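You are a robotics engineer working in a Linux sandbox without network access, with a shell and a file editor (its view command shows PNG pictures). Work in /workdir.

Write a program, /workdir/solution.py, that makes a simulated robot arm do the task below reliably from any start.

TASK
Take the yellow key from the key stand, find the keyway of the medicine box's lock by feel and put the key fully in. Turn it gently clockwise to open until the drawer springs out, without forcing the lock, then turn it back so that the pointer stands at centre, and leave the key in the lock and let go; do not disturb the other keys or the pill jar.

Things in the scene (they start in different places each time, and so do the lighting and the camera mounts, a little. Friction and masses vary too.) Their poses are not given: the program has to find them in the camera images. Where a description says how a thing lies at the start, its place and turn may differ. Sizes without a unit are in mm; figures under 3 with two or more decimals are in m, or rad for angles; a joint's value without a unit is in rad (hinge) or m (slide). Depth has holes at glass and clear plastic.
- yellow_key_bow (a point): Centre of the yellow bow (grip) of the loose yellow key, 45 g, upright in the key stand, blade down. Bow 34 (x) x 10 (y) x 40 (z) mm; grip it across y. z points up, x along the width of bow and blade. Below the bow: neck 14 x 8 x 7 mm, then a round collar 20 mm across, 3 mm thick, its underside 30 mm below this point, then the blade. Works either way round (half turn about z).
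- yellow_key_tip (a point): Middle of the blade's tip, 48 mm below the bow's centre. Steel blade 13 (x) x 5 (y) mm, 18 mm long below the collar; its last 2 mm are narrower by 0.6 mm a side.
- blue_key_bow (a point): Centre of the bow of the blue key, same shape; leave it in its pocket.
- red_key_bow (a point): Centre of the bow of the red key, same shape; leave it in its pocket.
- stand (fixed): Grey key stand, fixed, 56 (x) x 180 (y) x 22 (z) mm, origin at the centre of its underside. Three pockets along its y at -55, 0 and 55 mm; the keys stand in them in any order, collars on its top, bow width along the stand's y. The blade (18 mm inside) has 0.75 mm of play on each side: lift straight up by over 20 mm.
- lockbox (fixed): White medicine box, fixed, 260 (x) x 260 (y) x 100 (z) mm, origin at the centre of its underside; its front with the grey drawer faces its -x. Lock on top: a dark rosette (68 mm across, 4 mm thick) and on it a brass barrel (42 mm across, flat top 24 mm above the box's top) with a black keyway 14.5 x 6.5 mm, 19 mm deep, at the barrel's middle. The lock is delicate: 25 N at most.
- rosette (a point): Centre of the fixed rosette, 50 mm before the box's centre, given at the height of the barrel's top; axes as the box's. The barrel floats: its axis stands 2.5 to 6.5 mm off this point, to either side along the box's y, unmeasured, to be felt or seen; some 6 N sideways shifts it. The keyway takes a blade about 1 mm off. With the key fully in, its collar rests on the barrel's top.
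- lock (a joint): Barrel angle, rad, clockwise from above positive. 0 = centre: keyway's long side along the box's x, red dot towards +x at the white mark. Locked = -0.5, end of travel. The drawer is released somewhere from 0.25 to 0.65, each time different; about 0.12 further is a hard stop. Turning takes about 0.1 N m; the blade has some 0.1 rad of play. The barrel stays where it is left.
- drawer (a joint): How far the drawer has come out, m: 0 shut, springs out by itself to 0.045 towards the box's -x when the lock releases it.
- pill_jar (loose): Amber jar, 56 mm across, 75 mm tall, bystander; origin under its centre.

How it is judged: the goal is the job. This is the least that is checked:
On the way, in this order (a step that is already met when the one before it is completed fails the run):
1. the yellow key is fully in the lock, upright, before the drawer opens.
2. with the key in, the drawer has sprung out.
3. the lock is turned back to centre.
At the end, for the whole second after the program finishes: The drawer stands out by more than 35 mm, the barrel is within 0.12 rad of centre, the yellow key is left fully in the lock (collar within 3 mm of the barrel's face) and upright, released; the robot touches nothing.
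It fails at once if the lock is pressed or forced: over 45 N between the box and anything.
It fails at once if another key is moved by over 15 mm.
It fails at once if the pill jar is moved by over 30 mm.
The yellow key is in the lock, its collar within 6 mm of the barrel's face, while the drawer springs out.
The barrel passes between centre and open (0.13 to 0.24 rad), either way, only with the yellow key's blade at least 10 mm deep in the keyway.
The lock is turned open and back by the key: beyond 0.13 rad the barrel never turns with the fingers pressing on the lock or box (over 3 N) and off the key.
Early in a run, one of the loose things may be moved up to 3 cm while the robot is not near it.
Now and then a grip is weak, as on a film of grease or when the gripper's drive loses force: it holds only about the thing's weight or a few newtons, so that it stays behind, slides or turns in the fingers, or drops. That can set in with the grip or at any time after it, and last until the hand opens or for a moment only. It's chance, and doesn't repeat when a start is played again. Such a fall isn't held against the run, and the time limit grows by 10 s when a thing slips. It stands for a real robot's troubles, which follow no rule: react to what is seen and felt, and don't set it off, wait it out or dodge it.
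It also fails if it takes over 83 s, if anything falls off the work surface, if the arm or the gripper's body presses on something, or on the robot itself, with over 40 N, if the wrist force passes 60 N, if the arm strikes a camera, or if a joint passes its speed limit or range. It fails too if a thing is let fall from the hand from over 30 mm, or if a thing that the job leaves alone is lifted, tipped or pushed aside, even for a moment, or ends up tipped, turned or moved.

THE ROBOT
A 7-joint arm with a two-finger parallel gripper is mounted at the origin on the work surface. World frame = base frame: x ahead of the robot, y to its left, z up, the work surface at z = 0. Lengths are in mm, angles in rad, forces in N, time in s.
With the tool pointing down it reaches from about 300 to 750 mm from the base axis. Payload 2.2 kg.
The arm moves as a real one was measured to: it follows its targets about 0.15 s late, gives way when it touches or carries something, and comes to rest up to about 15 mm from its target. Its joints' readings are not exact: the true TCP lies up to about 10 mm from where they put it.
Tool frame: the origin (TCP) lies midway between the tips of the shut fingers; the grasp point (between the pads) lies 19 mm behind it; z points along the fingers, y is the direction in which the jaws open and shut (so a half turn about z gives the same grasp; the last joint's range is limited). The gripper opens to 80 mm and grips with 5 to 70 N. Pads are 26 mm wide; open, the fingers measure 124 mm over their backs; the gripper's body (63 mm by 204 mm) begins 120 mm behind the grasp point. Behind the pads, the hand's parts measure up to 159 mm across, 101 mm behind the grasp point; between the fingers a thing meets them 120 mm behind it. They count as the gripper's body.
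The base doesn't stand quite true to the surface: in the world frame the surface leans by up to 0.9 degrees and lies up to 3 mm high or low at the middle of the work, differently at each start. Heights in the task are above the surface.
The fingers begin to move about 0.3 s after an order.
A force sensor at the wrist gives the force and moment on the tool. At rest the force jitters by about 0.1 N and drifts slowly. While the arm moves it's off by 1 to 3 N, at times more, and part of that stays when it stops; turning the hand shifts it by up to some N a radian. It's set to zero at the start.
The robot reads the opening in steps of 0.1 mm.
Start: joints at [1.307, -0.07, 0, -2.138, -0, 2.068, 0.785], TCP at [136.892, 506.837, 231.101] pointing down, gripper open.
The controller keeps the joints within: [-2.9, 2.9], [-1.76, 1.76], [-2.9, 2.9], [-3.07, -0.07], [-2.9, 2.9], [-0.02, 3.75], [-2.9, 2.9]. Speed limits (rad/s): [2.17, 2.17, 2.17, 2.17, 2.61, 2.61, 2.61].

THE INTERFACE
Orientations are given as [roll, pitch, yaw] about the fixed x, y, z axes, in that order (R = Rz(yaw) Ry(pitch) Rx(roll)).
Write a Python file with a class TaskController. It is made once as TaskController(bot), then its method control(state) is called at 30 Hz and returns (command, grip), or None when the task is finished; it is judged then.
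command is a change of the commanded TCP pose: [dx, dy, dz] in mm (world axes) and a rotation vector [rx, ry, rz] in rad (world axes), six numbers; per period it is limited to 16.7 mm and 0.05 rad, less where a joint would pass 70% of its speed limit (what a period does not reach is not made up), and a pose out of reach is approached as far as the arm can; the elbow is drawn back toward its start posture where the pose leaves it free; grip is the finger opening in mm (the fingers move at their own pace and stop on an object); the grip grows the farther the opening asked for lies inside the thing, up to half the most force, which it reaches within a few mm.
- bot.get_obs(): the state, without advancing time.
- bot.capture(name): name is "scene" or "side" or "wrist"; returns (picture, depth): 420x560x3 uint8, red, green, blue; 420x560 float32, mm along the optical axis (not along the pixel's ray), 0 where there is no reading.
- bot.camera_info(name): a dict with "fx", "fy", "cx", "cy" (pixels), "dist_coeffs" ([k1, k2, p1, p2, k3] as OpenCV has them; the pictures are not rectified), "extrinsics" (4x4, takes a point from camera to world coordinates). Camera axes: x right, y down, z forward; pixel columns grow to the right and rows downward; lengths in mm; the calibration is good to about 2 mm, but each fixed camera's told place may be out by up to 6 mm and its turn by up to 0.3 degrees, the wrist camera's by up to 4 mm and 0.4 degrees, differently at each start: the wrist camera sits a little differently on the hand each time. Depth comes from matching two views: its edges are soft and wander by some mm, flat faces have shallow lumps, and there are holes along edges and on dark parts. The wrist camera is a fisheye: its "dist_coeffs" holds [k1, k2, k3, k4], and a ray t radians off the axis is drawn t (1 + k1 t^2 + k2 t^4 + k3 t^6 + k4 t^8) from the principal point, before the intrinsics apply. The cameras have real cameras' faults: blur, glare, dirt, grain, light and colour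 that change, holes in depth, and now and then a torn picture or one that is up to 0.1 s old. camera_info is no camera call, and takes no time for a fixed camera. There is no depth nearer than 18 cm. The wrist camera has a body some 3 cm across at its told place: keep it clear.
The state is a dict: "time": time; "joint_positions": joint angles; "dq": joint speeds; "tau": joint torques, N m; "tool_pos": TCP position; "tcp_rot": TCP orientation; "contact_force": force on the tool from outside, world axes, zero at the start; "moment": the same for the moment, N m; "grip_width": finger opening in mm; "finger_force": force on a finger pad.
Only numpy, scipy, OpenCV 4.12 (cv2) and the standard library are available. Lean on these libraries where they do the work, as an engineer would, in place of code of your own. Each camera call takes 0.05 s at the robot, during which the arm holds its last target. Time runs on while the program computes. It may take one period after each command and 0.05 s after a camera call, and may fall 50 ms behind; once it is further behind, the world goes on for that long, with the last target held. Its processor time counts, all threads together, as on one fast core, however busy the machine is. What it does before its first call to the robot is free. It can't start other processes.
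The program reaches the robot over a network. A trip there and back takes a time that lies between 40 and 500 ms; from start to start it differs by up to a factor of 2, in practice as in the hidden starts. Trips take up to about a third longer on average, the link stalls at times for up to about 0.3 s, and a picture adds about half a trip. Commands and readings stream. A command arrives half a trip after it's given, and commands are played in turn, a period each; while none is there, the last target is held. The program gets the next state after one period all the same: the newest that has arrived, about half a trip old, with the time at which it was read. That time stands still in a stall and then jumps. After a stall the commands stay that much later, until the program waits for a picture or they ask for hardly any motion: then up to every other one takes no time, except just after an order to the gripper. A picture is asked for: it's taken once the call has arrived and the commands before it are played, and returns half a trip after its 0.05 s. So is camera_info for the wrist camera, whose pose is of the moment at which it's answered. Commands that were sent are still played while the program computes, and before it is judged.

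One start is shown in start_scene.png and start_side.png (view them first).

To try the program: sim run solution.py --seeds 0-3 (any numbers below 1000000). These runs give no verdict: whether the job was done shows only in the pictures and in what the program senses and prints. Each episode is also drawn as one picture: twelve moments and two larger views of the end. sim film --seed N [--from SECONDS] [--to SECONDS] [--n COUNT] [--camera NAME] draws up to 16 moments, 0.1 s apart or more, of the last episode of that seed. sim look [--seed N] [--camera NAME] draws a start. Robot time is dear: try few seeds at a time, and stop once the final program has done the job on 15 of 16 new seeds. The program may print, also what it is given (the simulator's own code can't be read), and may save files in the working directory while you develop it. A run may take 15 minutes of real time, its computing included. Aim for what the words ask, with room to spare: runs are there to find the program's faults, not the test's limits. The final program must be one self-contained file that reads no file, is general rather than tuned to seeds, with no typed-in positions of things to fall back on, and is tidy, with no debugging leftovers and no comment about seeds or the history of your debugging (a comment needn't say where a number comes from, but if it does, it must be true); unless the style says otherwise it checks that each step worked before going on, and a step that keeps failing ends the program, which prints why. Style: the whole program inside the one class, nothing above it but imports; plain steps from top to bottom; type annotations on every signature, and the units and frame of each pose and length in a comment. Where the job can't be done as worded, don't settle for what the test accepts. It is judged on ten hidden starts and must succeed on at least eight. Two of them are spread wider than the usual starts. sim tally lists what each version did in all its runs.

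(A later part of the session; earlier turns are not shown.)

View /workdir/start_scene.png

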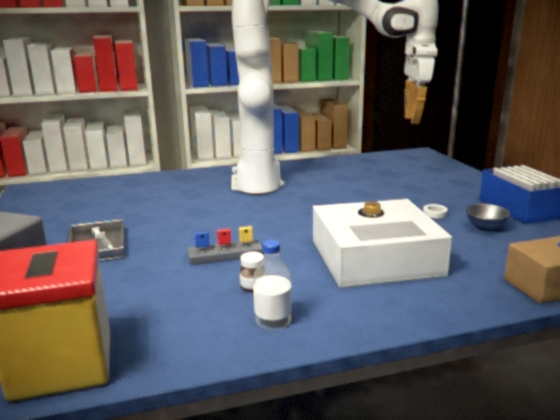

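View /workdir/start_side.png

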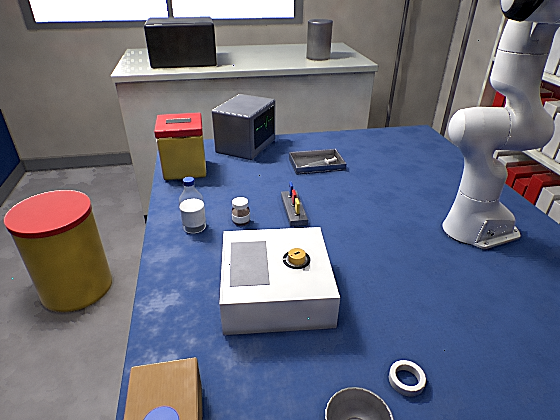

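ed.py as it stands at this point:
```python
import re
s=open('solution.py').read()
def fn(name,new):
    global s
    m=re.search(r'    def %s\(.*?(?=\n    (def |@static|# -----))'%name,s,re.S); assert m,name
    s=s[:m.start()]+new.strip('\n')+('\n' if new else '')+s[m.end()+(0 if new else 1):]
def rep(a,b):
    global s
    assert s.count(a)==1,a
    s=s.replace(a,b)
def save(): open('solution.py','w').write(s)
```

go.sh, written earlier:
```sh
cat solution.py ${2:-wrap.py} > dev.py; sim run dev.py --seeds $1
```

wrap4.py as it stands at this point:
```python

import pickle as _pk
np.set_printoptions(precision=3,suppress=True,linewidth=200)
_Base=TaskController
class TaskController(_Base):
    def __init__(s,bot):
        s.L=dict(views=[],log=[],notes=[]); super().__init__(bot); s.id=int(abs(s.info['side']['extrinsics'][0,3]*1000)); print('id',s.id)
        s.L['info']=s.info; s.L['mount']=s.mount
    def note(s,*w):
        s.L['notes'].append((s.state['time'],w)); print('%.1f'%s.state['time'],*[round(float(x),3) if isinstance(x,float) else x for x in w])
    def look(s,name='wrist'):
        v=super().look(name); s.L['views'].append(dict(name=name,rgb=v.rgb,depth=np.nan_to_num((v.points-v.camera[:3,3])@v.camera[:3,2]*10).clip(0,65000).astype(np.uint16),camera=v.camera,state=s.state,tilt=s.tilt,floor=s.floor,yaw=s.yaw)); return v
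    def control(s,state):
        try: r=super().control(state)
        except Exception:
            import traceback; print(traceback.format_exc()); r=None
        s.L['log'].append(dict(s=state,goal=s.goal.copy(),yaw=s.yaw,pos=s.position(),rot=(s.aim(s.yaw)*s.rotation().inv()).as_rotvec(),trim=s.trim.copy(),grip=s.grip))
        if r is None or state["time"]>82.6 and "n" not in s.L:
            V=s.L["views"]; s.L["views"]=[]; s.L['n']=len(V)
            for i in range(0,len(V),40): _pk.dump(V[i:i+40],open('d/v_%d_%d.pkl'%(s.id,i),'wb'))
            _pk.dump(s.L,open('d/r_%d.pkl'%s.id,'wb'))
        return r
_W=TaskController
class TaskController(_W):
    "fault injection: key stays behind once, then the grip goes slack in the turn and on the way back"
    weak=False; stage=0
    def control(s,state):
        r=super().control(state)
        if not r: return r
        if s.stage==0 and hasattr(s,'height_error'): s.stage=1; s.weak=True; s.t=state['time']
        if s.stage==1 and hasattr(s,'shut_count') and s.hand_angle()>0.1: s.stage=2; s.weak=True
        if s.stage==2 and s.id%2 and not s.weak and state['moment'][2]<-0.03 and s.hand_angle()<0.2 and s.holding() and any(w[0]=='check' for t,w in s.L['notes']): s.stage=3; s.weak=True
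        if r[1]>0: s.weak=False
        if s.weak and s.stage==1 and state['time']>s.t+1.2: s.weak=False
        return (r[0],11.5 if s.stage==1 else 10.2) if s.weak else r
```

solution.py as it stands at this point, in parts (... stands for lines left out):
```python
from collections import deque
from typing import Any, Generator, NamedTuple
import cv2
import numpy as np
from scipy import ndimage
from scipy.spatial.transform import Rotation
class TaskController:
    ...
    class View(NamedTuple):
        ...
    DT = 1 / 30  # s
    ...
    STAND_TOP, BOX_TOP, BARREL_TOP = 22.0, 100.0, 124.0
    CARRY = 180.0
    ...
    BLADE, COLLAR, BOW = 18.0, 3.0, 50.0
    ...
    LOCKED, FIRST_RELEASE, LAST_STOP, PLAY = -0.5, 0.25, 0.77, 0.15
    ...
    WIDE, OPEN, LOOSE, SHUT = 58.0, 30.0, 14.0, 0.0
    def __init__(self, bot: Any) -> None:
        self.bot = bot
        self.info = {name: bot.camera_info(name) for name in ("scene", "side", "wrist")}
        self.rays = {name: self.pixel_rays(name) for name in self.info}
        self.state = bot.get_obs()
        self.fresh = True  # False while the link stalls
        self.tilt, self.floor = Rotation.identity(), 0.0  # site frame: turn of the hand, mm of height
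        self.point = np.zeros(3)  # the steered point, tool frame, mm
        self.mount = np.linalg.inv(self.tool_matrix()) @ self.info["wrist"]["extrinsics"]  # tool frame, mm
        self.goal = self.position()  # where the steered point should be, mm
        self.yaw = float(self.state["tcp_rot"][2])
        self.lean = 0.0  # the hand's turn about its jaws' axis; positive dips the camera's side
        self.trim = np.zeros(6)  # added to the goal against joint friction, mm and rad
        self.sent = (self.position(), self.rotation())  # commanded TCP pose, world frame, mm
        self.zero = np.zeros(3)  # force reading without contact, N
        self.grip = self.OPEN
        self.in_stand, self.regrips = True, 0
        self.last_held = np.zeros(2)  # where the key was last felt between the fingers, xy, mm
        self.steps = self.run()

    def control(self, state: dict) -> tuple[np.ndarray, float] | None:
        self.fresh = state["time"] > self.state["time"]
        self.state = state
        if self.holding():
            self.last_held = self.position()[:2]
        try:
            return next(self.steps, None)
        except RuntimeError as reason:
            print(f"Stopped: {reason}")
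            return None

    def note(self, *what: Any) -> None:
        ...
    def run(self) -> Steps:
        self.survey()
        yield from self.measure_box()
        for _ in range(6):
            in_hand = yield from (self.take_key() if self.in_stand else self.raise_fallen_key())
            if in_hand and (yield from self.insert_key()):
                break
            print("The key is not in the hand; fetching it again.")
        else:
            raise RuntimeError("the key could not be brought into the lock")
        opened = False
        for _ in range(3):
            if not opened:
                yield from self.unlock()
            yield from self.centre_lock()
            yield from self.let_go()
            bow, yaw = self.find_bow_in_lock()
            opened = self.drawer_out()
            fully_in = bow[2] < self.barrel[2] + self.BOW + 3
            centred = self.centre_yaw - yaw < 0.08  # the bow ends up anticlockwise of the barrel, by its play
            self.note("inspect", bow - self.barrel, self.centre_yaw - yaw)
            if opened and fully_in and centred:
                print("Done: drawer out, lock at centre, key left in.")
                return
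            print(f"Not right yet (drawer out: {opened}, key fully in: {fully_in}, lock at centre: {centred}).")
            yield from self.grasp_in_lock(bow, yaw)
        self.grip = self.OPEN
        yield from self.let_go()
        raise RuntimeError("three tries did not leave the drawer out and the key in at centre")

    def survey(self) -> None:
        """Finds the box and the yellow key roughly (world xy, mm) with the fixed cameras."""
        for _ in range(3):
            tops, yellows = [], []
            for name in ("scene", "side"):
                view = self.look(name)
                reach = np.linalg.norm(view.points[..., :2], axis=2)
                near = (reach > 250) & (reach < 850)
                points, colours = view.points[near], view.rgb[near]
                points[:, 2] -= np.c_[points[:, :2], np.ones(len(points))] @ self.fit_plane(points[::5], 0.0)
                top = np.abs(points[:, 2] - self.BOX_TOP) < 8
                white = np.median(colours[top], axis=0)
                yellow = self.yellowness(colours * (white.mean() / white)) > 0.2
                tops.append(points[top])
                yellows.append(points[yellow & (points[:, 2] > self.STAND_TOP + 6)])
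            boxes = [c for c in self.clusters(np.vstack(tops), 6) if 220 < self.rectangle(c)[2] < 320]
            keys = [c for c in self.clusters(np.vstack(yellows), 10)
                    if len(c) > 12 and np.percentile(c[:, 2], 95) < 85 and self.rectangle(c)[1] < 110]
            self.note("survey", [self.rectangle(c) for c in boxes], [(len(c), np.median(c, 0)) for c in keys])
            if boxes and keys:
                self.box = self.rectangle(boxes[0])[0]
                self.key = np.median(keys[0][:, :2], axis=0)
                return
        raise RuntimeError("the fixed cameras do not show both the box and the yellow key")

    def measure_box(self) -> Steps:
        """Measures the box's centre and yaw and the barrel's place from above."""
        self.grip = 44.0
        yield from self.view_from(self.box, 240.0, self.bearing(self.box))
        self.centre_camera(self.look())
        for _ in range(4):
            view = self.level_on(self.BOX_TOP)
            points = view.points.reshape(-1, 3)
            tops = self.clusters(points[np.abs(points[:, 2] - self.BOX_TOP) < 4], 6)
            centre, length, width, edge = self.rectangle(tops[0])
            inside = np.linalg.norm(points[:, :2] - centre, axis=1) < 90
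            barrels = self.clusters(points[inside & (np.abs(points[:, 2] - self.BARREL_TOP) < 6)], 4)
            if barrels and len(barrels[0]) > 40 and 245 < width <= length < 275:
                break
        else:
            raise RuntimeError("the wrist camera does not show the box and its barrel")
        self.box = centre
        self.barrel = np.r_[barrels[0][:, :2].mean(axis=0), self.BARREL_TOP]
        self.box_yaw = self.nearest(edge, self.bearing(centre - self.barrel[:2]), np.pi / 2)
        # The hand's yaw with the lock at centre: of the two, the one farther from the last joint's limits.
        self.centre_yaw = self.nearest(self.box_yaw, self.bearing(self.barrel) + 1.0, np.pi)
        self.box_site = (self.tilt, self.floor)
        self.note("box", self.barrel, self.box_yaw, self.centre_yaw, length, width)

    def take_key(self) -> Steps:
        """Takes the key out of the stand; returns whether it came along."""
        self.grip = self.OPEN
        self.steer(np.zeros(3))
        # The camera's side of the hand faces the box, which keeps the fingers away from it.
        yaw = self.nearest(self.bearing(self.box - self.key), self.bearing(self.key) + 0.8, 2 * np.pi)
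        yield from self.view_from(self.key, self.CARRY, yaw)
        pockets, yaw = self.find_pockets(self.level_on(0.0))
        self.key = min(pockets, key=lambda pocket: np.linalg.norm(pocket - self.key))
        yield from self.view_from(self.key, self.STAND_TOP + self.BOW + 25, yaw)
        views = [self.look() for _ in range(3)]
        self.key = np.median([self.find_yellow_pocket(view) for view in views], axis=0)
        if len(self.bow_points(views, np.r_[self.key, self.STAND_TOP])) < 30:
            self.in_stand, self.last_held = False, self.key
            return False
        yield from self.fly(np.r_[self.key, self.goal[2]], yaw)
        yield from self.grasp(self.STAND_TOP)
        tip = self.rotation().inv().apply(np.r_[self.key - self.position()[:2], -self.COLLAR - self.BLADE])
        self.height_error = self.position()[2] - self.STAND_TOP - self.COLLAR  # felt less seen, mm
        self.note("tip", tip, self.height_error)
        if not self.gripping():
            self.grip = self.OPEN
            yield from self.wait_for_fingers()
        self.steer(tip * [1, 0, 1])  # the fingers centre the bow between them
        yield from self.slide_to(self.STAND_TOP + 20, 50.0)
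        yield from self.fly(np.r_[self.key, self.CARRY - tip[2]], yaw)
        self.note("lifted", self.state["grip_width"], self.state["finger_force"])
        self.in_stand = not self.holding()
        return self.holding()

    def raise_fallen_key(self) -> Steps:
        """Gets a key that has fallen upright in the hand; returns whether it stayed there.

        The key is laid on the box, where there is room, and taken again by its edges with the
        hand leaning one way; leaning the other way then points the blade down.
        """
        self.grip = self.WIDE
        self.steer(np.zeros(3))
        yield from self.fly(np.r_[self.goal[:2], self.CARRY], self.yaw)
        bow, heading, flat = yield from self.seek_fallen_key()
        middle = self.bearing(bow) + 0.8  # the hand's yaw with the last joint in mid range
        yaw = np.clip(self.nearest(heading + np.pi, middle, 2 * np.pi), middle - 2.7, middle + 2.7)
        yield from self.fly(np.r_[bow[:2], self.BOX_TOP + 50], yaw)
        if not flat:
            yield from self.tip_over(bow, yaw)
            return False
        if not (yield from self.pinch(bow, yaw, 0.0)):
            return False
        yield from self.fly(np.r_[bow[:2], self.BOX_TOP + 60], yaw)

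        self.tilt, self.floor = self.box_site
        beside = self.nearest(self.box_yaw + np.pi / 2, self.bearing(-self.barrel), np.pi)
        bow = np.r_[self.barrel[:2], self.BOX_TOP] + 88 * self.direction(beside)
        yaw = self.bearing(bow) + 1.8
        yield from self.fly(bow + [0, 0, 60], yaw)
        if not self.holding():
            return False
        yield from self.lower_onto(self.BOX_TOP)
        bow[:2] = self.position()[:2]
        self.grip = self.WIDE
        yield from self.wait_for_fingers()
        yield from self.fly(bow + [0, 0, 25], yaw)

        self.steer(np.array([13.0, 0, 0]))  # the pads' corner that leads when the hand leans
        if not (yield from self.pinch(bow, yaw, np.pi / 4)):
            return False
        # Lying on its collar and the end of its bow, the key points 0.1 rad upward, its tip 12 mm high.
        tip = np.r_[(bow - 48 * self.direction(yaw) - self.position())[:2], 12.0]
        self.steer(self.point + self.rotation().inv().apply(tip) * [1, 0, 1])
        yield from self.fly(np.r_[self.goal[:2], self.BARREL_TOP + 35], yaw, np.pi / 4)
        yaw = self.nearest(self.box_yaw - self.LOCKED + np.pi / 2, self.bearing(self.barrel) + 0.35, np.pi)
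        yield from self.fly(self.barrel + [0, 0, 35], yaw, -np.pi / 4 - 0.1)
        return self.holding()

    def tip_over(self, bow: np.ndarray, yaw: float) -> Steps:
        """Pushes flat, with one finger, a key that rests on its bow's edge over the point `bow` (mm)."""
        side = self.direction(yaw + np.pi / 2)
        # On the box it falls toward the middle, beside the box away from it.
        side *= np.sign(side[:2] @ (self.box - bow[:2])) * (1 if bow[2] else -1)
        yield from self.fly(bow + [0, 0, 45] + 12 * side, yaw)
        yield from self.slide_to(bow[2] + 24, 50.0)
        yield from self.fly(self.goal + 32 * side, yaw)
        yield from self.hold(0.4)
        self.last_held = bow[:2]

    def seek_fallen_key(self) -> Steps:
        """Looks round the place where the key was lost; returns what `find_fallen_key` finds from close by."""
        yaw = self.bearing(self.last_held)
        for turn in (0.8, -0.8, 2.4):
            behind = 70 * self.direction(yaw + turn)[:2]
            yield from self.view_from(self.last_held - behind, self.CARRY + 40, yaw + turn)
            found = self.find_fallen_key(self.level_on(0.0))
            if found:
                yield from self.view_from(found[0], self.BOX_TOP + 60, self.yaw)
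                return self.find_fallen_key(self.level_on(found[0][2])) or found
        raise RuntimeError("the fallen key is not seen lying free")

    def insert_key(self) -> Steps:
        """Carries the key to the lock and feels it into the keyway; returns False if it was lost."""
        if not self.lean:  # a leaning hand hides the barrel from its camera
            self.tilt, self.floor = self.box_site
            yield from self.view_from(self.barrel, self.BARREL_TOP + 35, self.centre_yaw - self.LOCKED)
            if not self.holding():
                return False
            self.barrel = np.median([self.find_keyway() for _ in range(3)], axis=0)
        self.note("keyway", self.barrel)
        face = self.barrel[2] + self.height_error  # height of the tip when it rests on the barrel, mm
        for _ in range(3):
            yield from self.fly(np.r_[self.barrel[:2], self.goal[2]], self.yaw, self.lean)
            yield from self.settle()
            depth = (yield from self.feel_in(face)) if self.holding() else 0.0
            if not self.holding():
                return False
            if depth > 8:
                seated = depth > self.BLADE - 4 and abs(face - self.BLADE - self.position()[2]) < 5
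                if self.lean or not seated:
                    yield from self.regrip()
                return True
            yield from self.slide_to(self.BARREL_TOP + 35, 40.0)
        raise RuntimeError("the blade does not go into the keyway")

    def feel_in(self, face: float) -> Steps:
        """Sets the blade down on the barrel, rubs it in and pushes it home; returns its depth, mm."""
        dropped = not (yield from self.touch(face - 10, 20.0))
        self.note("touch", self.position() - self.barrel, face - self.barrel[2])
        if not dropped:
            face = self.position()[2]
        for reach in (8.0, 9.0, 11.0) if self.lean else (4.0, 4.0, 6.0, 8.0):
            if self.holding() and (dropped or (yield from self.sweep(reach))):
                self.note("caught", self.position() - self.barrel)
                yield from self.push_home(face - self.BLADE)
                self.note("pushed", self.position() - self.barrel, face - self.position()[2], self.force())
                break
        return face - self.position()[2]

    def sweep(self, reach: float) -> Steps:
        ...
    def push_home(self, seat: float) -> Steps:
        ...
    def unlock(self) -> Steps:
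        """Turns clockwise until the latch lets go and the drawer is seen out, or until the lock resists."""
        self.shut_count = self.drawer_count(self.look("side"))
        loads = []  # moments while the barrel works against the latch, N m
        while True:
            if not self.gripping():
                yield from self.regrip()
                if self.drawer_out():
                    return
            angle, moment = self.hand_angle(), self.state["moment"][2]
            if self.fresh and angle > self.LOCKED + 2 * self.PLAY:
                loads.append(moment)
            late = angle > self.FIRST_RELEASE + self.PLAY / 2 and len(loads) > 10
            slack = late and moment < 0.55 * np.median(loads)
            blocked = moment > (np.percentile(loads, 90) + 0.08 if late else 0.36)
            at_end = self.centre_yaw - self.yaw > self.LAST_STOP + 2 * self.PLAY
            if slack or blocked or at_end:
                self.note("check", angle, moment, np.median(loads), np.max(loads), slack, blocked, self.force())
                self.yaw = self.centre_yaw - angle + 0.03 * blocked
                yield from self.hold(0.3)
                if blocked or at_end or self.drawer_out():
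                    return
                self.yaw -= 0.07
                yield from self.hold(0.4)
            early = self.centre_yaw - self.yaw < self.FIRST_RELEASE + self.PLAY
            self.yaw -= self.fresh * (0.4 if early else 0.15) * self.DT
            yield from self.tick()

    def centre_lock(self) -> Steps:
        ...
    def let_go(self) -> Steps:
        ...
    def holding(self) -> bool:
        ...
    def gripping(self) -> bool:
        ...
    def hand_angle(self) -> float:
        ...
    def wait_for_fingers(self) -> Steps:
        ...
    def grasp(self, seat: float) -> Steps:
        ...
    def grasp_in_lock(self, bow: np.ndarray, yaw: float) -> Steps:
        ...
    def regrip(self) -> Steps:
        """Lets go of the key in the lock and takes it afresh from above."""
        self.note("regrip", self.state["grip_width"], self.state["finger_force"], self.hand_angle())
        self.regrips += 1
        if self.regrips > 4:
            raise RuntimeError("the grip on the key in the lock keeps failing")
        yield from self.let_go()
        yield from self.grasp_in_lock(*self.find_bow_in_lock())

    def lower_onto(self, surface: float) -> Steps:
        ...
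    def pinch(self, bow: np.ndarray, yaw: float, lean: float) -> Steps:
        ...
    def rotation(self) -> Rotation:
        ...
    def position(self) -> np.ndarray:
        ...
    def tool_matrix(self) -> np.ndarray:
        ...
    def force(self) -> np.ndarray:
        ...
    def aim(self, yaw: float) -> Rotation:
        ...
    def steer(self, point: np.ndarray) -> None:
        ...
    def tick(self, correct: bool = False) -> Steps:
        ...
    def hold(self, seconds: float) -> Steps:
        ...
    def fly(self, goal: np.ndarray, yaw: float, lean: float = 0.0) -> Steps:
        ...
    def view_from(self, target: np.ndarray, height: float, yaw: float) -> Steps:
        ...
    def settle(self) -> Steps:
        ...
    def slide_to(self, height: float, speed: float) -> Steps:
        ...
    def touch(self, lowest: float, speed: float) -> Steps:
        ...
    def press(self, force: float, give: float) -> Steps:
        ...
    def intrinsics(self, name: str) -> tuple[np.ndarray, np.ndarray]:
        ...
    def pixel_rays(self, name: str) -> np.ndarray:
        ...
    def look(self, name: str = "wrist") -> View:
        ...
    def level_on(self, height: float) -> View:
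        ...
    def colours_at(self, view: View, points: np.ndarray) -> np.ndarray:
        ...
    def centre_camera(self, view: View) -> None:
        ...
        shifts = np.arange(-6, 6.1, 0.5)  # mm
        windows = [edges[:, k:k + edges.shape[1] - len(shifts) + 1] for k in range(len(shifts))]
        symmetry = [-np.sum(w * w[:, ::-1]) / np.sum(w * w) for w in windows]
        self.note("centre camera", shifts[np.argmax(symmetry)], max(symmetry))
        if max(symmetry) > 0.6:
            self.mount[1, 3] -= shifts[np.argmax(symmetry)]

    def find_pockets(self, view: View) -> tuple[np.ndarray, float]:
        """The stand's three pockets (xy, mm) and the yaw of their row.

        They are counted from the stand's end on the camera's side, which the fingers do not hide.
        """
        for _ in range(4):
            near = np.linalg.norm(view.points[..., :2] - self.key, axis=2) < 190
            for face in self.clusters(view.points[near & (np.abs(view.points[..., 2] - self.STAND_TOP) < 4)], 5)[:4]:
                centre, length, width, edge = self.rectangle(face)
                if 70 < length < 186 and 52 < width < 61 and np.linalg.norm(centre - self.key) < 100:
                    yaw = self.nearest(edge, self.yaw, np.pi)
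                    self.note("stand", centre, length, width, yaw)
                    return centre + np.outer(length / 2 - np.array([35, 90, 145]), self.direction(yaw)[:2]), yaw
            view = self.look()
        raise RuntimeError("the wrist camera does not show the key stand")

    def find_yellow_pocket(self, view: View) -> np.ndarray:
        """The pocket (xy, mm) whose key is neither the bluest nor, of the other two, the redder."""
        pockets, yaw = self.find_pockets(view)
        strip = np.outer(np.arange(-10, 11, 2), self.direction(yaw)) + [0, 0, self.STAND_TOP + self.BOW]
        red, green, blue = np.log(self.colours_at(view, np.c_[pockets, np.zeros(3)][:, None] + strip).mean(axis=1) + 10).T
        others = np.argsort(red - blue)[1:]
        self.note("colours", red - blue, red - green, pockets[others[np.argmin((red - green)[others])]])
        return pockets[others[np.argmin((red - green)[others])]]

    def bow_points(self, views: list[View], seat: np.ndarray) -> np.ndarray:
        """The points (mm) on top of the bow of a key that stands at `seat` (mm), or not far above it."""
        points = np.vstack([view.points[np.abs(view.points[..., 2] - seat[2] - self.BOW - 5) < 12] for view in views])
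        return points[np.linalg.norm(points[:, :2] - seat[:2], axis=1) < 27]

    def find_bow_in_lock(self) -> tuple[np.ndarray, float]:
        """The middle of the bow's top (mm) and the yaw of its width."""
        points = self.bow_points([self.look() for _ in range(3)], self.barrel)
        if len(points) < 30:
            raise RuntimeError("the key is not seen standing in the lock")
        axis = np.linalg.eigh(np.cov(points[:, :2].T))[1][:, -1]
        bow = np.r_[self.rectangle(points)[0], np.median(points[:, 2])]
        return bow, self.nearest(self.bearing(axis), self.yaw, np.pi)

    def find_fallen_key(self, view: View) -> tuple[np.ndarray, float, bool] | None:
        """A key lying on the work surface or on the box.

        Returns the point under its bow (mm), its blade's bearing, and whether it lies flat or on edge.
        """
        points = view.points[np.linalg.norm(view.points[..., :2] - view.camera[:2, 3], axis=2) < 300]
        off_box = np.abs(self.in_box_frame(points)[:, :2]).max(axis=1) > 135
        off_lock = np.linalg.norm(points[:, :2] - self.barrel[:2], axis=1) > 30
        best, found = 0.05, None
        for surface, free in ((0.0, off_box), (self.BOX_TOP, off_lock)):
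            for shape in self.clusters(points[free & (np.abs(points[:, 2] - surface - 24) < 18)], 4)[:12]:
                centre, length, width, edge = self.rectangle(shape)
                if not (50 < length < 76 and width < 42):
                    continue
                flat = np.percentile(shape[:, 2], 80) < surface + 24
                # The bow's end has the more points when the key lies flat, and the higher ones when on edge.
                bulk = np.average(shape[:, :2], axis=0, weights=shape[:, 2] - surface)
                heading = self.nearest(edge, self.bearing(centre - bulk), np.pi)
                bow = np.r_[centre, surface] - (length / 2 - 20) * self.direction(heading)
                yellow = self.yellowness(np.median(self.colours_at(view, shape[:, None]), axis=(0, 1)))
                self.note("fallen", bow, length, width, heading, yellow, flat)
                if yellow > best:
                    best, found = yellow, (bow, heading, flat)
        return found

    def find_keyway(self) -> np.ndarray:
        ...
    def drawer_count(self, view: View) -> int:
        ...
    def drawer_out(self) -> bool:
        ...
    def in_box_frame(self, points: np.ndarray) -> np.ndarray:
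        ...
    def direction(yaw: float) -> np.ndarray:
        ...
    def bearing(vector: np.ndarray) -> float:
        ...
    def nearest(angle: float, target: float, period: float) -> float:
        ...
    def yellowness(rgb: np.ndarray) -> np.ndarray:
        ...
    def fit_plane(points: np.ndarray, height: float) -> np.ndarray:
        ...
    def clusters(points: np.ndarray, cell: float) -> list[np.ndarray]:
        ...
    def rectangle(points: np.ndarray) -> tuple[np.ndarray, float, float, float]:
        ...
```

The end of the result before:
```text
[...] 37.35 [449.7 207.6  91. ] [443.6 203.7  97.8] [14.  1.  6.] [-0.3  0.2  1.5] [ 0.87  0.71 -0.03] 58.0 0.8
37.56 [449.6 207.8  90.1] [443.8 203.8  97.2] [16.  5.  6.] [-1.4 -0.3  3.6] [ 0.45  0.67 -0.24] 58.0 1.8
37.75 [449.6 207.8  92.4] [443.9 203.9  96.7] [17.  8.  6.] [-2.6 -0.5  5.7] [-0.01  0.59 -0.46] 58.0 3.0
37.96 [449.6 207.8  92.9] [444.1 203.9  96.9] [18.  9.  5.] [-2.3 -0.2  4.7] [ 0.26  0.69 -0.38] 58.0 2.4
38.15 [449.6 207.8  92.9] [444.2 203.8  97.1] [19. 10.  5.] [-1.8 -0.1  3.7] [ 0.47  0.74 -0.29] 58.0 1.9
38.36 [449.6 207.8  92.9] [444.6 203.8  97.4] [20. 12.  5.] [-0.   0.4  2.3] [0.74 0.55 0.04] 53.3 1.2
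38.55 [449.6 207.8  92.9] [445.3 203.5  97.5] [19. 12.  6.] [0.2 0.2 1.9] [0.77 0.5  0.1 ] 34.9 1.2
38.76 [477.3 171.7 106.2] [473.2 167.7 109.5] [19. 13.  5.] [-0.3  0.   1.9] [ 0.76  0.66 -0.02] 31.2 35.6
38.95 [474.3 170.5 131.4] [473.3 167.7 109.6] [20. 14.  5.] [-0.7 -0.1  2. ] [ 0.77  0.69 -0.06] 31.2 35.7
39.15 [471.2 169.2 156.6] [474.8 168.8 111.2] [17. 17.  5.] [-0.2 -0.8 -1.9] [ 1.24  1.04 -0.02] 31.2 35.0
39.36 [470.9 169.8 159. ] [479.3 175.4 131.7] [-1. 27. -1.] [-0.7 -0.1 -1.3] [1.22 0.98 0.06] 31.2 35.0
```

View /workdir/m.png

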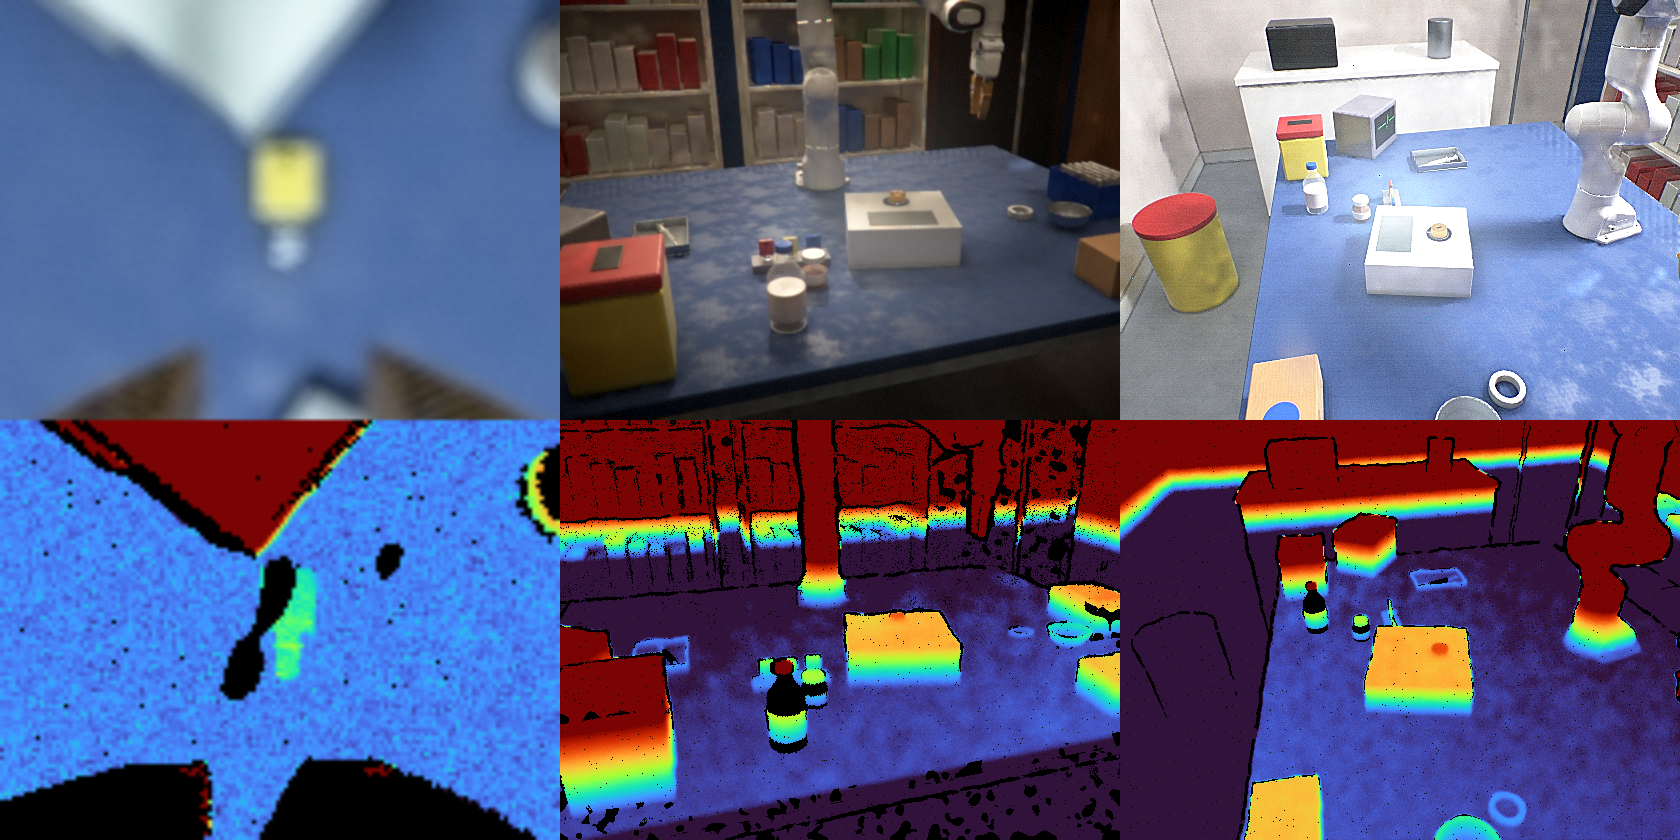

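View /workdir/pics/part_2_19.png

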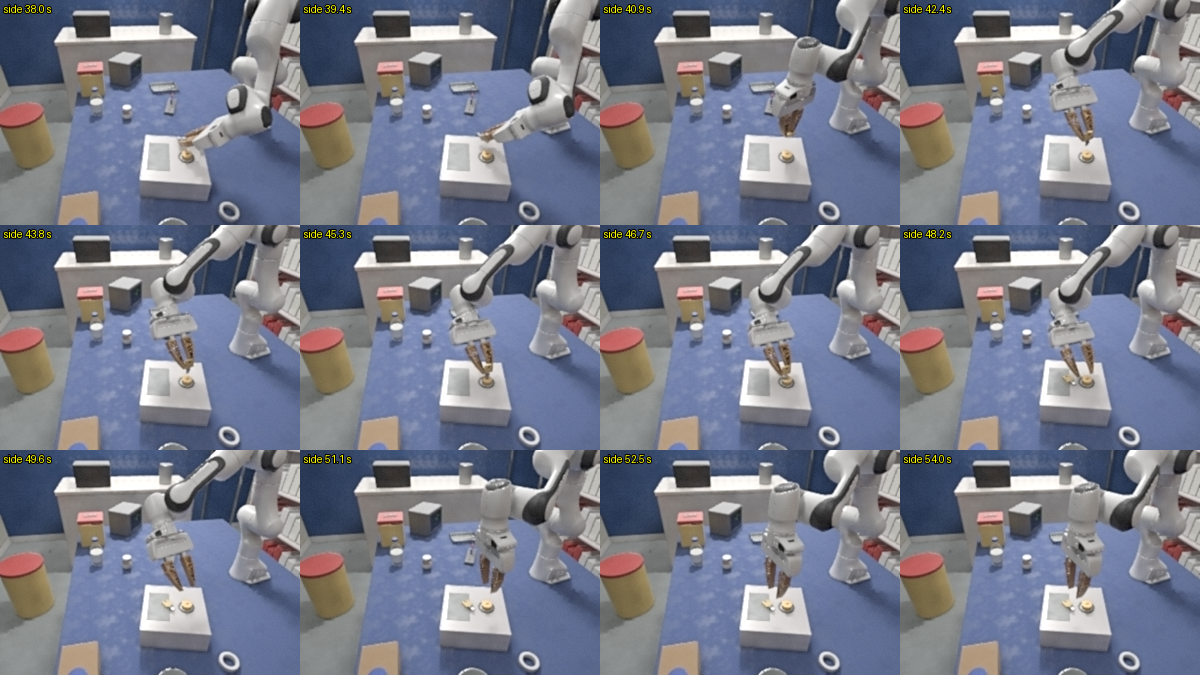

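```bash
cd /workdir; python3 - <<'E'
from ed import *
rep('''        yield from self.measure_box()
        for _ in range(6):
            in_hand = yield from (self.take_key() if self.in_stand else self.raise_fallen_key())
''','''        yield from self.measure_box()
        for _ in range(6):
            fallen = self.pocket_empty or self.key is not None and np.linalg.norm(self.last_held - self.key) > 80
            in_hand = yield from (self.raise_fallen_key() if fallen else self.take_key())
''')
rep('''        self.in_stand, self.regrips = True, 0
''','''        self.key = None  # the yellow key's pocket, xy, mm
        self.pocket_empty, self.regrips = False, 0
''')
rep('''            bow, yaw = self.find_bow_in_lock()
''','''            found = self.find_bow_in_lock()
            if not found:
                raise RuntimeError("the key is not seen standing in the lock")
            bow, yaw = found
''')
rep('''"""Finds the box and the yellow key roughly (world xy, mm) with the fixed cameras."""''','''"""Finds the box, and the places to look for the stand, with the fixed cameras (world xy, mm)."""''')
rep('''            if boxes and keys:
                self.box = self.rectangle(boxes[0])[0]
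                self.key = np.median(keys[0][:, :2], axis=0)
                return
        raise RuntimeError("the fixed cameras do not show both the box and the yellow key")''','''            if boxes:
                self.box = self.rectangle(boxes[0])[0]
                # The key may be hidden from both cameras; then the search goes round the base from the box.
                self.places = [np.median(c[:, :2], axis=0) for c in keys[:1] if len(c) > 40]
                self.places += [500 * self.direction(self.bearing(self.box) + turn)[:2] for turn in (-0.85, -1.3, 0.7)]
                return
        raise RuntimeError("the fixed cameras do not show the box")''')
rep("near = (reach > 250) & (reach < 850)","near = (reach > 250) & (reach < 900)")
rep('''                    if len(c) > 12 and np.percentile(c[:, 2], 95) < 85 and self.rectangle(c)[1] < 110]''','''                    if np.percentile(c[:, 2], 95) < 85 and self.rectangle(c)[1] < 110]''')
rep('''        # The camera's side of the hand faces the box, which keeps the fingers away from it.
        yaw = self.nearest(self.bearing(self.box - self.key), self.bearing(self.key) + 0.8, 2 * np.pi)
        yield from self.view_from(self.key, self.CARRY, yaw)
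        pockets, yaw = self.find_pockets(self.level_on(0.0))
        self.key = min(pockets, key=lambda pocket: np.linalg.norm(pocket - self.key))
        yield from self.view_from(self.key, self.STAND_TOP + self.BOW + 25, yaw)
        views = [self.look() for _ in range(3)]
        self.key = np.median([self.find_yellow_pocket(view) for view in views], axis=0)
        if len(self.bow_points(views, np.r_[self.key, self.STAND_TOP])) < 30:
            self.in_stand, self.last_held = False, self.key
            return False
''','''        yaw = yield from self.seek_key()
        if self.pocket_empty:
            return False
''')
rep('''        self.in_stand = not self.holding()
        return self.holding()
''','''        return self.holding()

    def seek_key(self) -> Steps:
        """Finds the yellow key's pocket from above, and whether it is empty; returns the hand's yaw to grip at."""
        for place in self.places:
            # The camera's side of the hand faces the box, which keeps the fingers away from it.
            yaw = self.nearest(self.bearing(self.box - place), self.bearing(place) + 0.8, 2 * np.pi)
            yield from self.view_from(place, self.CARRY, yaw)
            stand = self.find_stand(self.level_on(0.0)) or self.find_stand(self.look())
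            if stand:
                break
        else:
            raise RuntimeError("the key stand is not found")
        pockets, yaw = stand
        place = min(pockets, key=lambda pocket: np.linalg.norm(pocket - place))
        for attempt in range(4):
            yield from self.view_from(place + 6 * attempt, self.STAND_TOP + self.BOW + 25, yaw)
            views = [self.look() for _ in range(3)]
            found = [self.find_yellow_pocket(view, *stand) for view in views if (stand := self.find_stand(view))]
            if len(found) < 2 or np.ptp(found, axis=0).max() > 3:
                continue
            self.key = self.last_held = np.median(found, axis=0)
            if np.linalg.norm(self.key - place) < 20:
                self.places = [self.key]
                self.pocket_empty = len(self.bow_points(views, np.r_[self.key, self.STAND_TOP])) < 30
                if not self.pocket_empty or attempt:
                    return yaw
            place = self.key
        raise RuntimeError("the yellow key's pocket is not seen clearly")
''')
rep("[self.find_yellow_pocket(view, *stand) for view in views if (stand := self.find_stand(view))]","[self.find_yellow_pocket(view, *seen) for view in views if (seen := self.find_stand(view))]")
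fn('find_pockets','''
    def find_stand(self, view: View) -> tuple[np.ndarray, float] | None:
        """The stand's three pockets (xy, mm) and the yaw of their row.

        They are counted from the stand's end on the camera's side, which the fingers do not hide.
        """
        near = np.linalg.norm(view.points[..., :2] - view.camera[:2, 3], axis=2) < 270
        for face in self.clusters(view.points[near & (np.abs(view.points[..., 2] - self.STAND_TOP) < 4)], 5)[:6]:
            centre, length, width, edge = self.rectangle(face)
            if 70 < length < 186 and 52 < width < 62 and len(face) > 150:
                yaw = self.nearest(edge, self.yaw, np.pi)
                self.note("stand", centre, length, width, yaw)
                return centre + np.outer(length / 2 - np.array([35, 90, 145]), self.direction(yaw)[:2]), yaw
        return None
''')
rep("def find_yellow_pocket(self, view: View)","def find_yellow_pocket(self, view: View, pockets: np.ndarray, yaw: float)")
rep('''        pockets, yaw = self.find_pockets(view)
''','')
rep('''tuple[np.ndarray, float]:
        """The middle of the bow's top''','''tuple[np.ndarray, float] | None:
        """The middle of the bow's top''')
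rep('''        if len(points) < 30:
            raise RuntimeError("the key is not seen standing in the lock")
''','''        if len(points) < 30:
            return None
''')
rep('''from above."""
        self.note("regrip"''','''from above; returns whether it stood there."""
        self.note("regrip"''')
rep('''        yield from self.grasp_in_lock(*self.find_bow_in_lock())
''','''        found = self.find_bow_in_lock()
        if found:
            yield from self.grasp_in_lock(*found)
        return bool(found)

    def keep_grip(self) -> Steps:
        """Renews the grip if it has gone weak while the key is turned; returns whether it had to."""
        if self.gripping():
            return False
        if not (yield from self.regrip()):
            raise RuntimeError("the key has come out of the lock")
        return True
''')
rep('''                if self.lean or not seated:
                    yield from self.regrip()
                return True
''','''                return seated and not self.lean or (yield from self.regrip())
''')
rep('''            if not self.gripping():
                yield from self.regrip()
                if self.drawer_out():
                    return
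''','''            if (yield from self.keep_grip()) and self.drawer_out():
                return
''')
rep('''            if not self.gripping():
                yield from self.regrip()
''','''            yield from self.keep_grip()
''')
rep('''        for _ in range(3):
            yield from self.fly(np.r_[self.barrel[:2], self.goal[2]], self.yaw, self.lean)
''','''        # A leaning hand knows the tip's height too poorly to do without the face, so it lands well short.
        landing = self.barrel - 10 * bool(self.lean) * self.direction(self.bearing(self.barrel))
        for _ in range(3):
            yield from self.fly(np.r_[landing[:2], self.goal[2]], self.yaw, self.lean)
''')
rep("self.touch(face - 10, 20.0)","self.touch(face - (25 if self.lean else 10), 20.0)")
rep('''self.force())
        return self.holding()
''','''self.force())
        return self.holding() and abs(self.state["grip_width"] - 32) < 4
''')
rep('''        self.grip = self.WIDE
        self.steer(np.zeros(3))
''','''        self.grip = self.WIDE
        yield from self.wait_for_fingers()
        self.steer(np.zeros(3))
''')
rep('''                if not (50 < length < 76 and width < 42):
                    continue
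                flat = np.percentile(shape[:, 2], 80) < surface + 24
                # The bow's end has the more points when the key lies flat, and the higher ones when on edge.
                bulk = np.average(shape[:, :2], axis=0, weights=shape[:, 2] - surface)
                heading = self.nearest(edge, self.bearing(centre - bulk), np.pi)
                bow = np.r_[centre, surface] - (length / 2 - 20) * self.direction(heading)
                yellow = self.yellowness(np.median(self.colours_at(view, shape[:, None]), axis=(0, 1)))
                self.note("fallen", bow, length, width, heading, yellow, flat)
                if yellow > best:
                    best, found = yellow, (bow, heading, flat)
''','''                flat = np.percentile(shape[:, 2], 80) < surface + 24
                if not (58 < length < 76 and 30 * flat < width < 42):
                    continue
                for heading in (edge, edge + np.pi):
                    bow = np.r_[centre, surface] - (length / 2 - 20) * self.direction(heading)
                    top = bow - 6 * self.direction(heading) + [0, 0, 12 if flat else 34]
                    yellow = self.yellowness(self.colours_at(view, top[None, None])[0, 0])
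                    self.note("fallen", bow, length, width, heading, yellow, flat)
                    if yellow > best:
                        best, found = yellow, (bow, heading, flat)
''')
rep("best, found = 0.05, None","best, found = 0.1, None")
rep('''                return self.find_fallen_key(self.level_on(found[0][2])) or found''','''                return self.find_fallen_key(self.look()) or found''')
save()
E
sed -i 's/11.5 if s.stage==1 else 10.2/11.5 if s.stage==1 else 10.2/; s/state\[.time.\]>s.t+1.2/state["time"]>s.t+1.0/' wrap4.py
sh go.sh 17-18 wrap4.py | grep -v -e ' stand \[' -e colours -e depth -e level -e settle;  sh go.sh 19-20 wrap3.py | grep -v -e ' stand \[' -e colours -e depth -e level -e settle
```

```text
seed 17: ran (64.73 s, 0.2 s of it while the program computed)
  peaks (forces smoothed over 0.04 s; joint_speed as a share of its limit): {'wrist_N': 12.23, 'joint_speed': 0.53}
  printed:
    id 745855
    0.5 survey [(array([564.069, 164.216]), 278.0451354980469, 277.62109375, 0.015471983892708407)] [(234, array([ 422.968, -216.016,   48.605])), (7, array([609.281, 480.86 ,  46.662])), (1, array([ 477.016, -318.511,   35.192]))]
    3.4 centre camera -0.5 0.95989347
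    3.8 box [526.122 162.409 124.   ] 0.006 0.006 261.152 258.743
    12.4 collar [ 0.065 -0.737  5.094] 0.094 13.986 [-0.707  0.338  3.748]
    13.0 gripped [ 1.841 -0.258  3.613] 8.064 36.359 [0.393 0.613 2.754]
    13.0 tip [ 1.202 -1.49  20.995] -2.856
    14.7 lifted 0.504 0.0
    The key is not in the hand; fetching it again.
    22.3 collar [ 0.322 -0.256  4.903] -0.097 13.986 [-0.835  0.867  3.568]
    22.9 gripped [1.843 0.108 3.609] 8.064 36.496 [0.102 1.527 2.93 ]
    22.9 tip [ 0.836 -1.713 20.995] -3.036
    24.6 lifted 8.064 36.389
    28.1 keyway [525.256 162.481 123.172]
    32.5 touch [  1.396   1.35  -13.199] -3.036
    32.5 caught [  1.396   1.35  -13.199]
    33.1 wiggled 0.0
    33.8 pushed [  1.391   1.603 -20.251] 17.215 [-1.062 -0.303  6.64 ]
    36.4 regrip 9.576 10.466 0.277
    43.6 collar [ 0.346 -0.034  6.924] 0.424 13.986 [-0.227  0.67   3.001]
    44.3 gripped [1.107 1.465 5.085] 8.064 36.821 [0.199 1.189 3.851]
    44.6 wiggled 0.0
    45.5 drawer wrist 0 3
    45.7 drawer side 8 3
    45.8 drawer wrist 0 3
    46.0 drawer side 6 3
    47.9 check 0.513 0.072 0.165 0.199 True False [-1.681 -1.332  4.876]
    48.4 drawer wrist 294 3
    49.8 regrip 9.576 11.659 -0.029
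    57.4 collar [ 0.317 -0.347  9.015] 0.515 13.986 [ 0.216 -0.58   4.046]
    58.0 gripped [0.663 1.577 6.408] 8.064 37.717 [-0.234 -0.213  6.059]
    58.3 wiggled 0.0
    59.7 centred -0.14 -0.037 [0.064 0.844 2.898]
    63.3 drawer wrist 106 3
    63.3 inspect [-0.242 -0.5   49.919] -0.026
    Done: drawer out, lock at centre, key left in.
seed 18: ran (85.03 s, 0.47 s of it while the program computed)
  peaks (forces smoothed over 0.04 s; joint_speed as a share of its limit): {'wrist_N': 15.46, 'joint_speed': 0.53}
  printed:
    id 732060
    0.6 survey [(array([548.161,  63.77 ]), 271.68841552734375, 269.2889709472656, 1.3193852646178736)] [(5, array([ 575.916, -206.548,   62.924]))]
    4.3 centre camera 0.5 0.9627239
    4.6 box [500.792  71.496 124.   ] -0.258 -0.258 260.635 260.576
    15.8 collar [-0.043 -1.564  7.374] 3.874 13.986 [-0.606  0.472  4.365]
    16.6 gripped [ 1.219 -1.306  4.566] 10.08 2.282 [-0.386  0.495  3.23 ]
    16.6 tip [ 1.273 -1.394 20.991] 0.448
    18.9 lifted 29.988 0.0
    The key is not in the hand; fetching it again.
    25.8 collar [ 0.294 -0.692  4.671] -1.329 13.986 [-0.126  0.062  3.415]
    26.4 gripped [ 1.275 -1.081  3.043] 8.064 35.631 [ 0.199 -0.055  3.715]
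    26.4 tip [ 0.952 -1.449 20.995] -4.83
    28.1 lifted 8.064 35.0
    31.2 keyway [500.938  70.606 122.937]
    35.5 touch [  1.097   0.733 -15.345] -4.83
    35.5 caught [  1.097   0.733 -15.345]
    41.5 wiggled 4.0
    42.2 pushed [  0.264   2.211 -17.507] 12.678 [1.889 0.089 3.282]
    42.2 regrip 8.064 34.998 -0.498
    49.5 collar [ 0.39  -0.02   6.639] 0.639 13.986 [0.686 0.864 3.396]
    50.3 gripped [1.957 0.436 4.685] 9.954 4.231 [0.405 2.261 6.056]
    50.6 wiggled 0.0
    51.4 regrip 9.828 3.914 -0.441
    58.8 collar [0.438 0.863 7.654] 0.154 13.986 [-0.736  0.087  3.822]
    59.6 gripped [1.043 0.713 5.64 ] 8.064 35.317 [-0.747 -0.296  4.704]
    59.8 wiggled 0.0
    60.7 drawer wrist 0 0
    60.9 drawer side 0 0
    61.0 drawer wrist 0 0
    61.2 drawer side 0 0
    63.5 regrip 9.45 13.055 0.276
    71.5 collar [-0.007  0.245  8.188] 0.188 13.986 [-2.538  0.296  3.081]
    72.2 gripped [0.688 0.756 5.358] 8.064 36.171 [-3.344  0.775  6.347]
    72.4 wiggled 0.0
    73.4 drawer wrist 0 0
    73.5 drawer side 0 0
    73.7 drawer wrist 0 0
    74.0 drawer side 0 0
    77.3 check 0.74 0.088 0.161 0.238 True False [ 1.925  1.778 -0.37 ]
    77.8 drawer wrist 646 0
    79.9 centred -0.142 -0.086 [-1.079 -0.789  1.95 ]
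    83.6 drawer wrist 125 0
    83.6 inspect [-0.638  1.127 49.947] -0.086
    Done: drawer out, lock at centre, key left in.
seed 17 drawn, picture: /workdir/pics/film_35_17.png
seed 18 drawn, picture: /workdir/pics/film_35_18.png
2 run
seed 19: stopped at 83.00 s: out of time (83.0 s, 0.11 s of it while the program computed)
  peaks (forces smoothed over 0.04 s; joint_speed as a share of its limit): {'wrist_N': 10.74, 'joint_speed': 0.49}
  printed:
    id 746415
    0.4 survey [(array([504.698, 275.152]), 276.21112060546875, 272.16650390625, 2.879291259925164)] [(168, array([ 384.241, -202.612,   51.836])), (25, array([598.254, 506.966,  44.939]))]
    3.2 centre camera -2.5 0.95416605
    3.4 box [467.927 289.883 124.   ] -0.277 2.864 262.379 260.649
    11.4 collar [ 0.518 -0.143  5.163] 4.663 13.986 [-0.683  0.829  4.629]
    12.1 gripped [ 0.403 -0.038  3.152] 8.19 36.693 [-3.586  1.844  9.423]
    12.1 tip [-0.169 -0.414 20.999] 1.583
    13.7 lifted 8.064 36.359
    The key is not in the hand; fetching it again.
    22.3 fallen [ 411.976 -199.461    0.   ] 62.96 32.181 2.059 -0.1449844 True
    22.3 fallen [ 401.205 -179.184    0.   ] 62.96 32.181 5.201 -0.25582725 True
    22.3 fallen [432.549 -27.087   0.   ] 73.61 16.676 1.492 -0.23481092 False
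    22.3 fallen [435.187   6.419   0.   ] 73.61 16.676 4.634 0.040081568 False
    25.4 fallen [432.147 -24.901   0.   ] 66.853 22.289 1.453 -0.26674873 False
    25.4 fallen [435.312   1.765   0.   ] 66.853 22.289 4.594 0.114776485 False
    26.8 fallen [434.217 -23.905   0.   ] 71.146 18.582 1.538 -0.23772612 False
    26.8 fallen [435.24    7.223   0.   ] 71.146 18.582 4.68 0.19016764 False
    The key is not in the hand; fetching it again.
    34.0 fallen [400.141 -28.643   0.   ] 68.534 37.9 1.461 -0.20369719 True
    34.0 fallen [403.256  -0.279   0.   ] 68.534 37.9 4.603 0.36859268 True
    35.2 fallen [406.597 -25.619   0.   ] 68.125 34.745 1.632 -0.15901192 True
    35.2 fallen [404.864   2.453   0.   ] 68.125 34.745 4.774 0.3939737 True
    40.2 pinched [1.703 0.402 2.107] 31.5 35.396 [ 0.12  -0.058  1.232]
    50.9 pinched [ 2.517 -1.394 -2.337] 31.248 35.605 [-0.083 -0.356  1.763]
    54.3 keyway [467.927 289.883 124.   ]
    58.6 touch [ -5.426  -3.482 -13.679] 1.583
    58.7 caught [ -5.543  -2.836 -15.758]
    59.8 wiggled 0.0
    60.5 pushed [ -4.039   0.32  -31.158] 17.479 [-1.334 -0.784  5.688]
    60.5 regrip 31.248 34.999 1.068
    70.6 collar [0.088 0.291 5.601] 2.101 13.986 [-0.426 -1.096  3.652]
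    71.3 gripped [0.347 0.744 4.125] 8.064 36.493 [-0.889 -0.849  4.987]
    71.7 wiggled 0.3
    77.7 check 0.686 0.082 0.171 0.213 True False [-2.196 -0.27   5.346]
    78.2 drawer wrist 926 0
    80.2 centred -0.142 -0.045 [-5.138 -3.781  6.612]
seed 20: ran (77.13 s, 0.38 s of it while the program computed)
  peaks (forces smoothed over 0.04 s; joint_speed as a share of its limit): {'wrist_N': 8.06, 'joint_speed': 0.71}
  printed:
    id 735228
    0.5 survey [(array([665.747, 163.459]), 281.8761901855469, 275.3624572753906, 1.7025610320612858)] [(182, array([ 461.121, -163.39 ,   55.502])), (4, array([ 494.219, -175.468,   59.366])), (4, array([568.939, 440.135,  40.218]))]
    3.9 centre camera -0.5 0.90087855
    4.2 box [622.981 158.125 124.   ] 0.118 0.118 262.221 258.607
    12.8 collar [ 0.837 -0.488  4.785] 2.285 13.986 [-0.415  0.569  4.657]
    13.5 gripped [ 1.731 -0.458  3.084] 8.064 35.764 [-0.22   0.665  4.221]
    13.5 tip [ 0.967 -1.574 20.995] -0.527
    15.1 lifted 8.064 35.949
    The key is not in the hand; fetching it again.
    21.3 fallen [539.38  -40.037   0.   ] 66.38 35.618 0.783 -0.1812656 True
    21.3 fallen [558.076 -21.427   0.   ] 66.38 35.618 3.925 0.42308125 True
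    22.8 fallen [541.351 -38.323   0.   ] 68.834 34.385 0.814 -0.18118925 True
    22.8 fallen [561.141 -17.354   0.   ] 68.834 34.385 3.956 0.4447634 True
    22.8 fallen [ 743.126 -222.211    0.   ] 66.705 27.533 0.93 -0.16072392 False
    22.8 fallen [ 759.094 -200.805    0.   ] 66.705 27.533 4.071 -0.20278712 False
    22.8 fallen [617.302 133.812 100.   ] 64.156 35.564 0.26 0.064286 True
    22.8 fallen [640.649 140.013 100.   ] 64.156 35.564 3.401 -0.11652844 True
    27.9 pinched [2.536 0.046 0.12 ] 31.5 36.599 [-0.041  0.031  3.834]
    39.4 pinched [ 5.375 -0.056 -1.313] 31.374 36.043 [-0.238 -0.4    3.708]
    43.9 keyway [622.981 158.125 124.   ]
    48.4 touch [-8.815 -2.733 -3.686] -0.527
    50.2 caught [-2.481  6.354 -5.163]
    52.0 wiggled 0.567
    52.7 pushed [ -0.216   5.057 -21.068] 17.382 [ 0.352 -0.002  2.596]
    52.7 regrip 31.374 34.999 1.097
    63.0 collar [0.189 1.579 8.146] 2.146 13.986 [-1.487  0.15   4.421]
    63.6 gripped [1.5   1.375 5.692] 8.064 37.128 [-1.368 -0.732  6.373]
    63.9 wiggled 0.0
    69.4 check 0.656 0.086 0.186 0.233 True False [ 0.468 -0.918 -0.399]
    69.9 drawer wrist 462 8
    71.9 centred -0.14 -0.036 [ 0.037 -0.287  1.02 ]
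    75.6 drawer wrist 106 8
    75.6 inspect [ 0.783  0.764 49.243] -0.081
    Done: drawer out, lock at centre, key left in.
seed 19 drawn, picture: /workdir/pics/film_37_19.png
seed 20 drawn, picture: /workdir/pics/film_37_20.png
2 run
```

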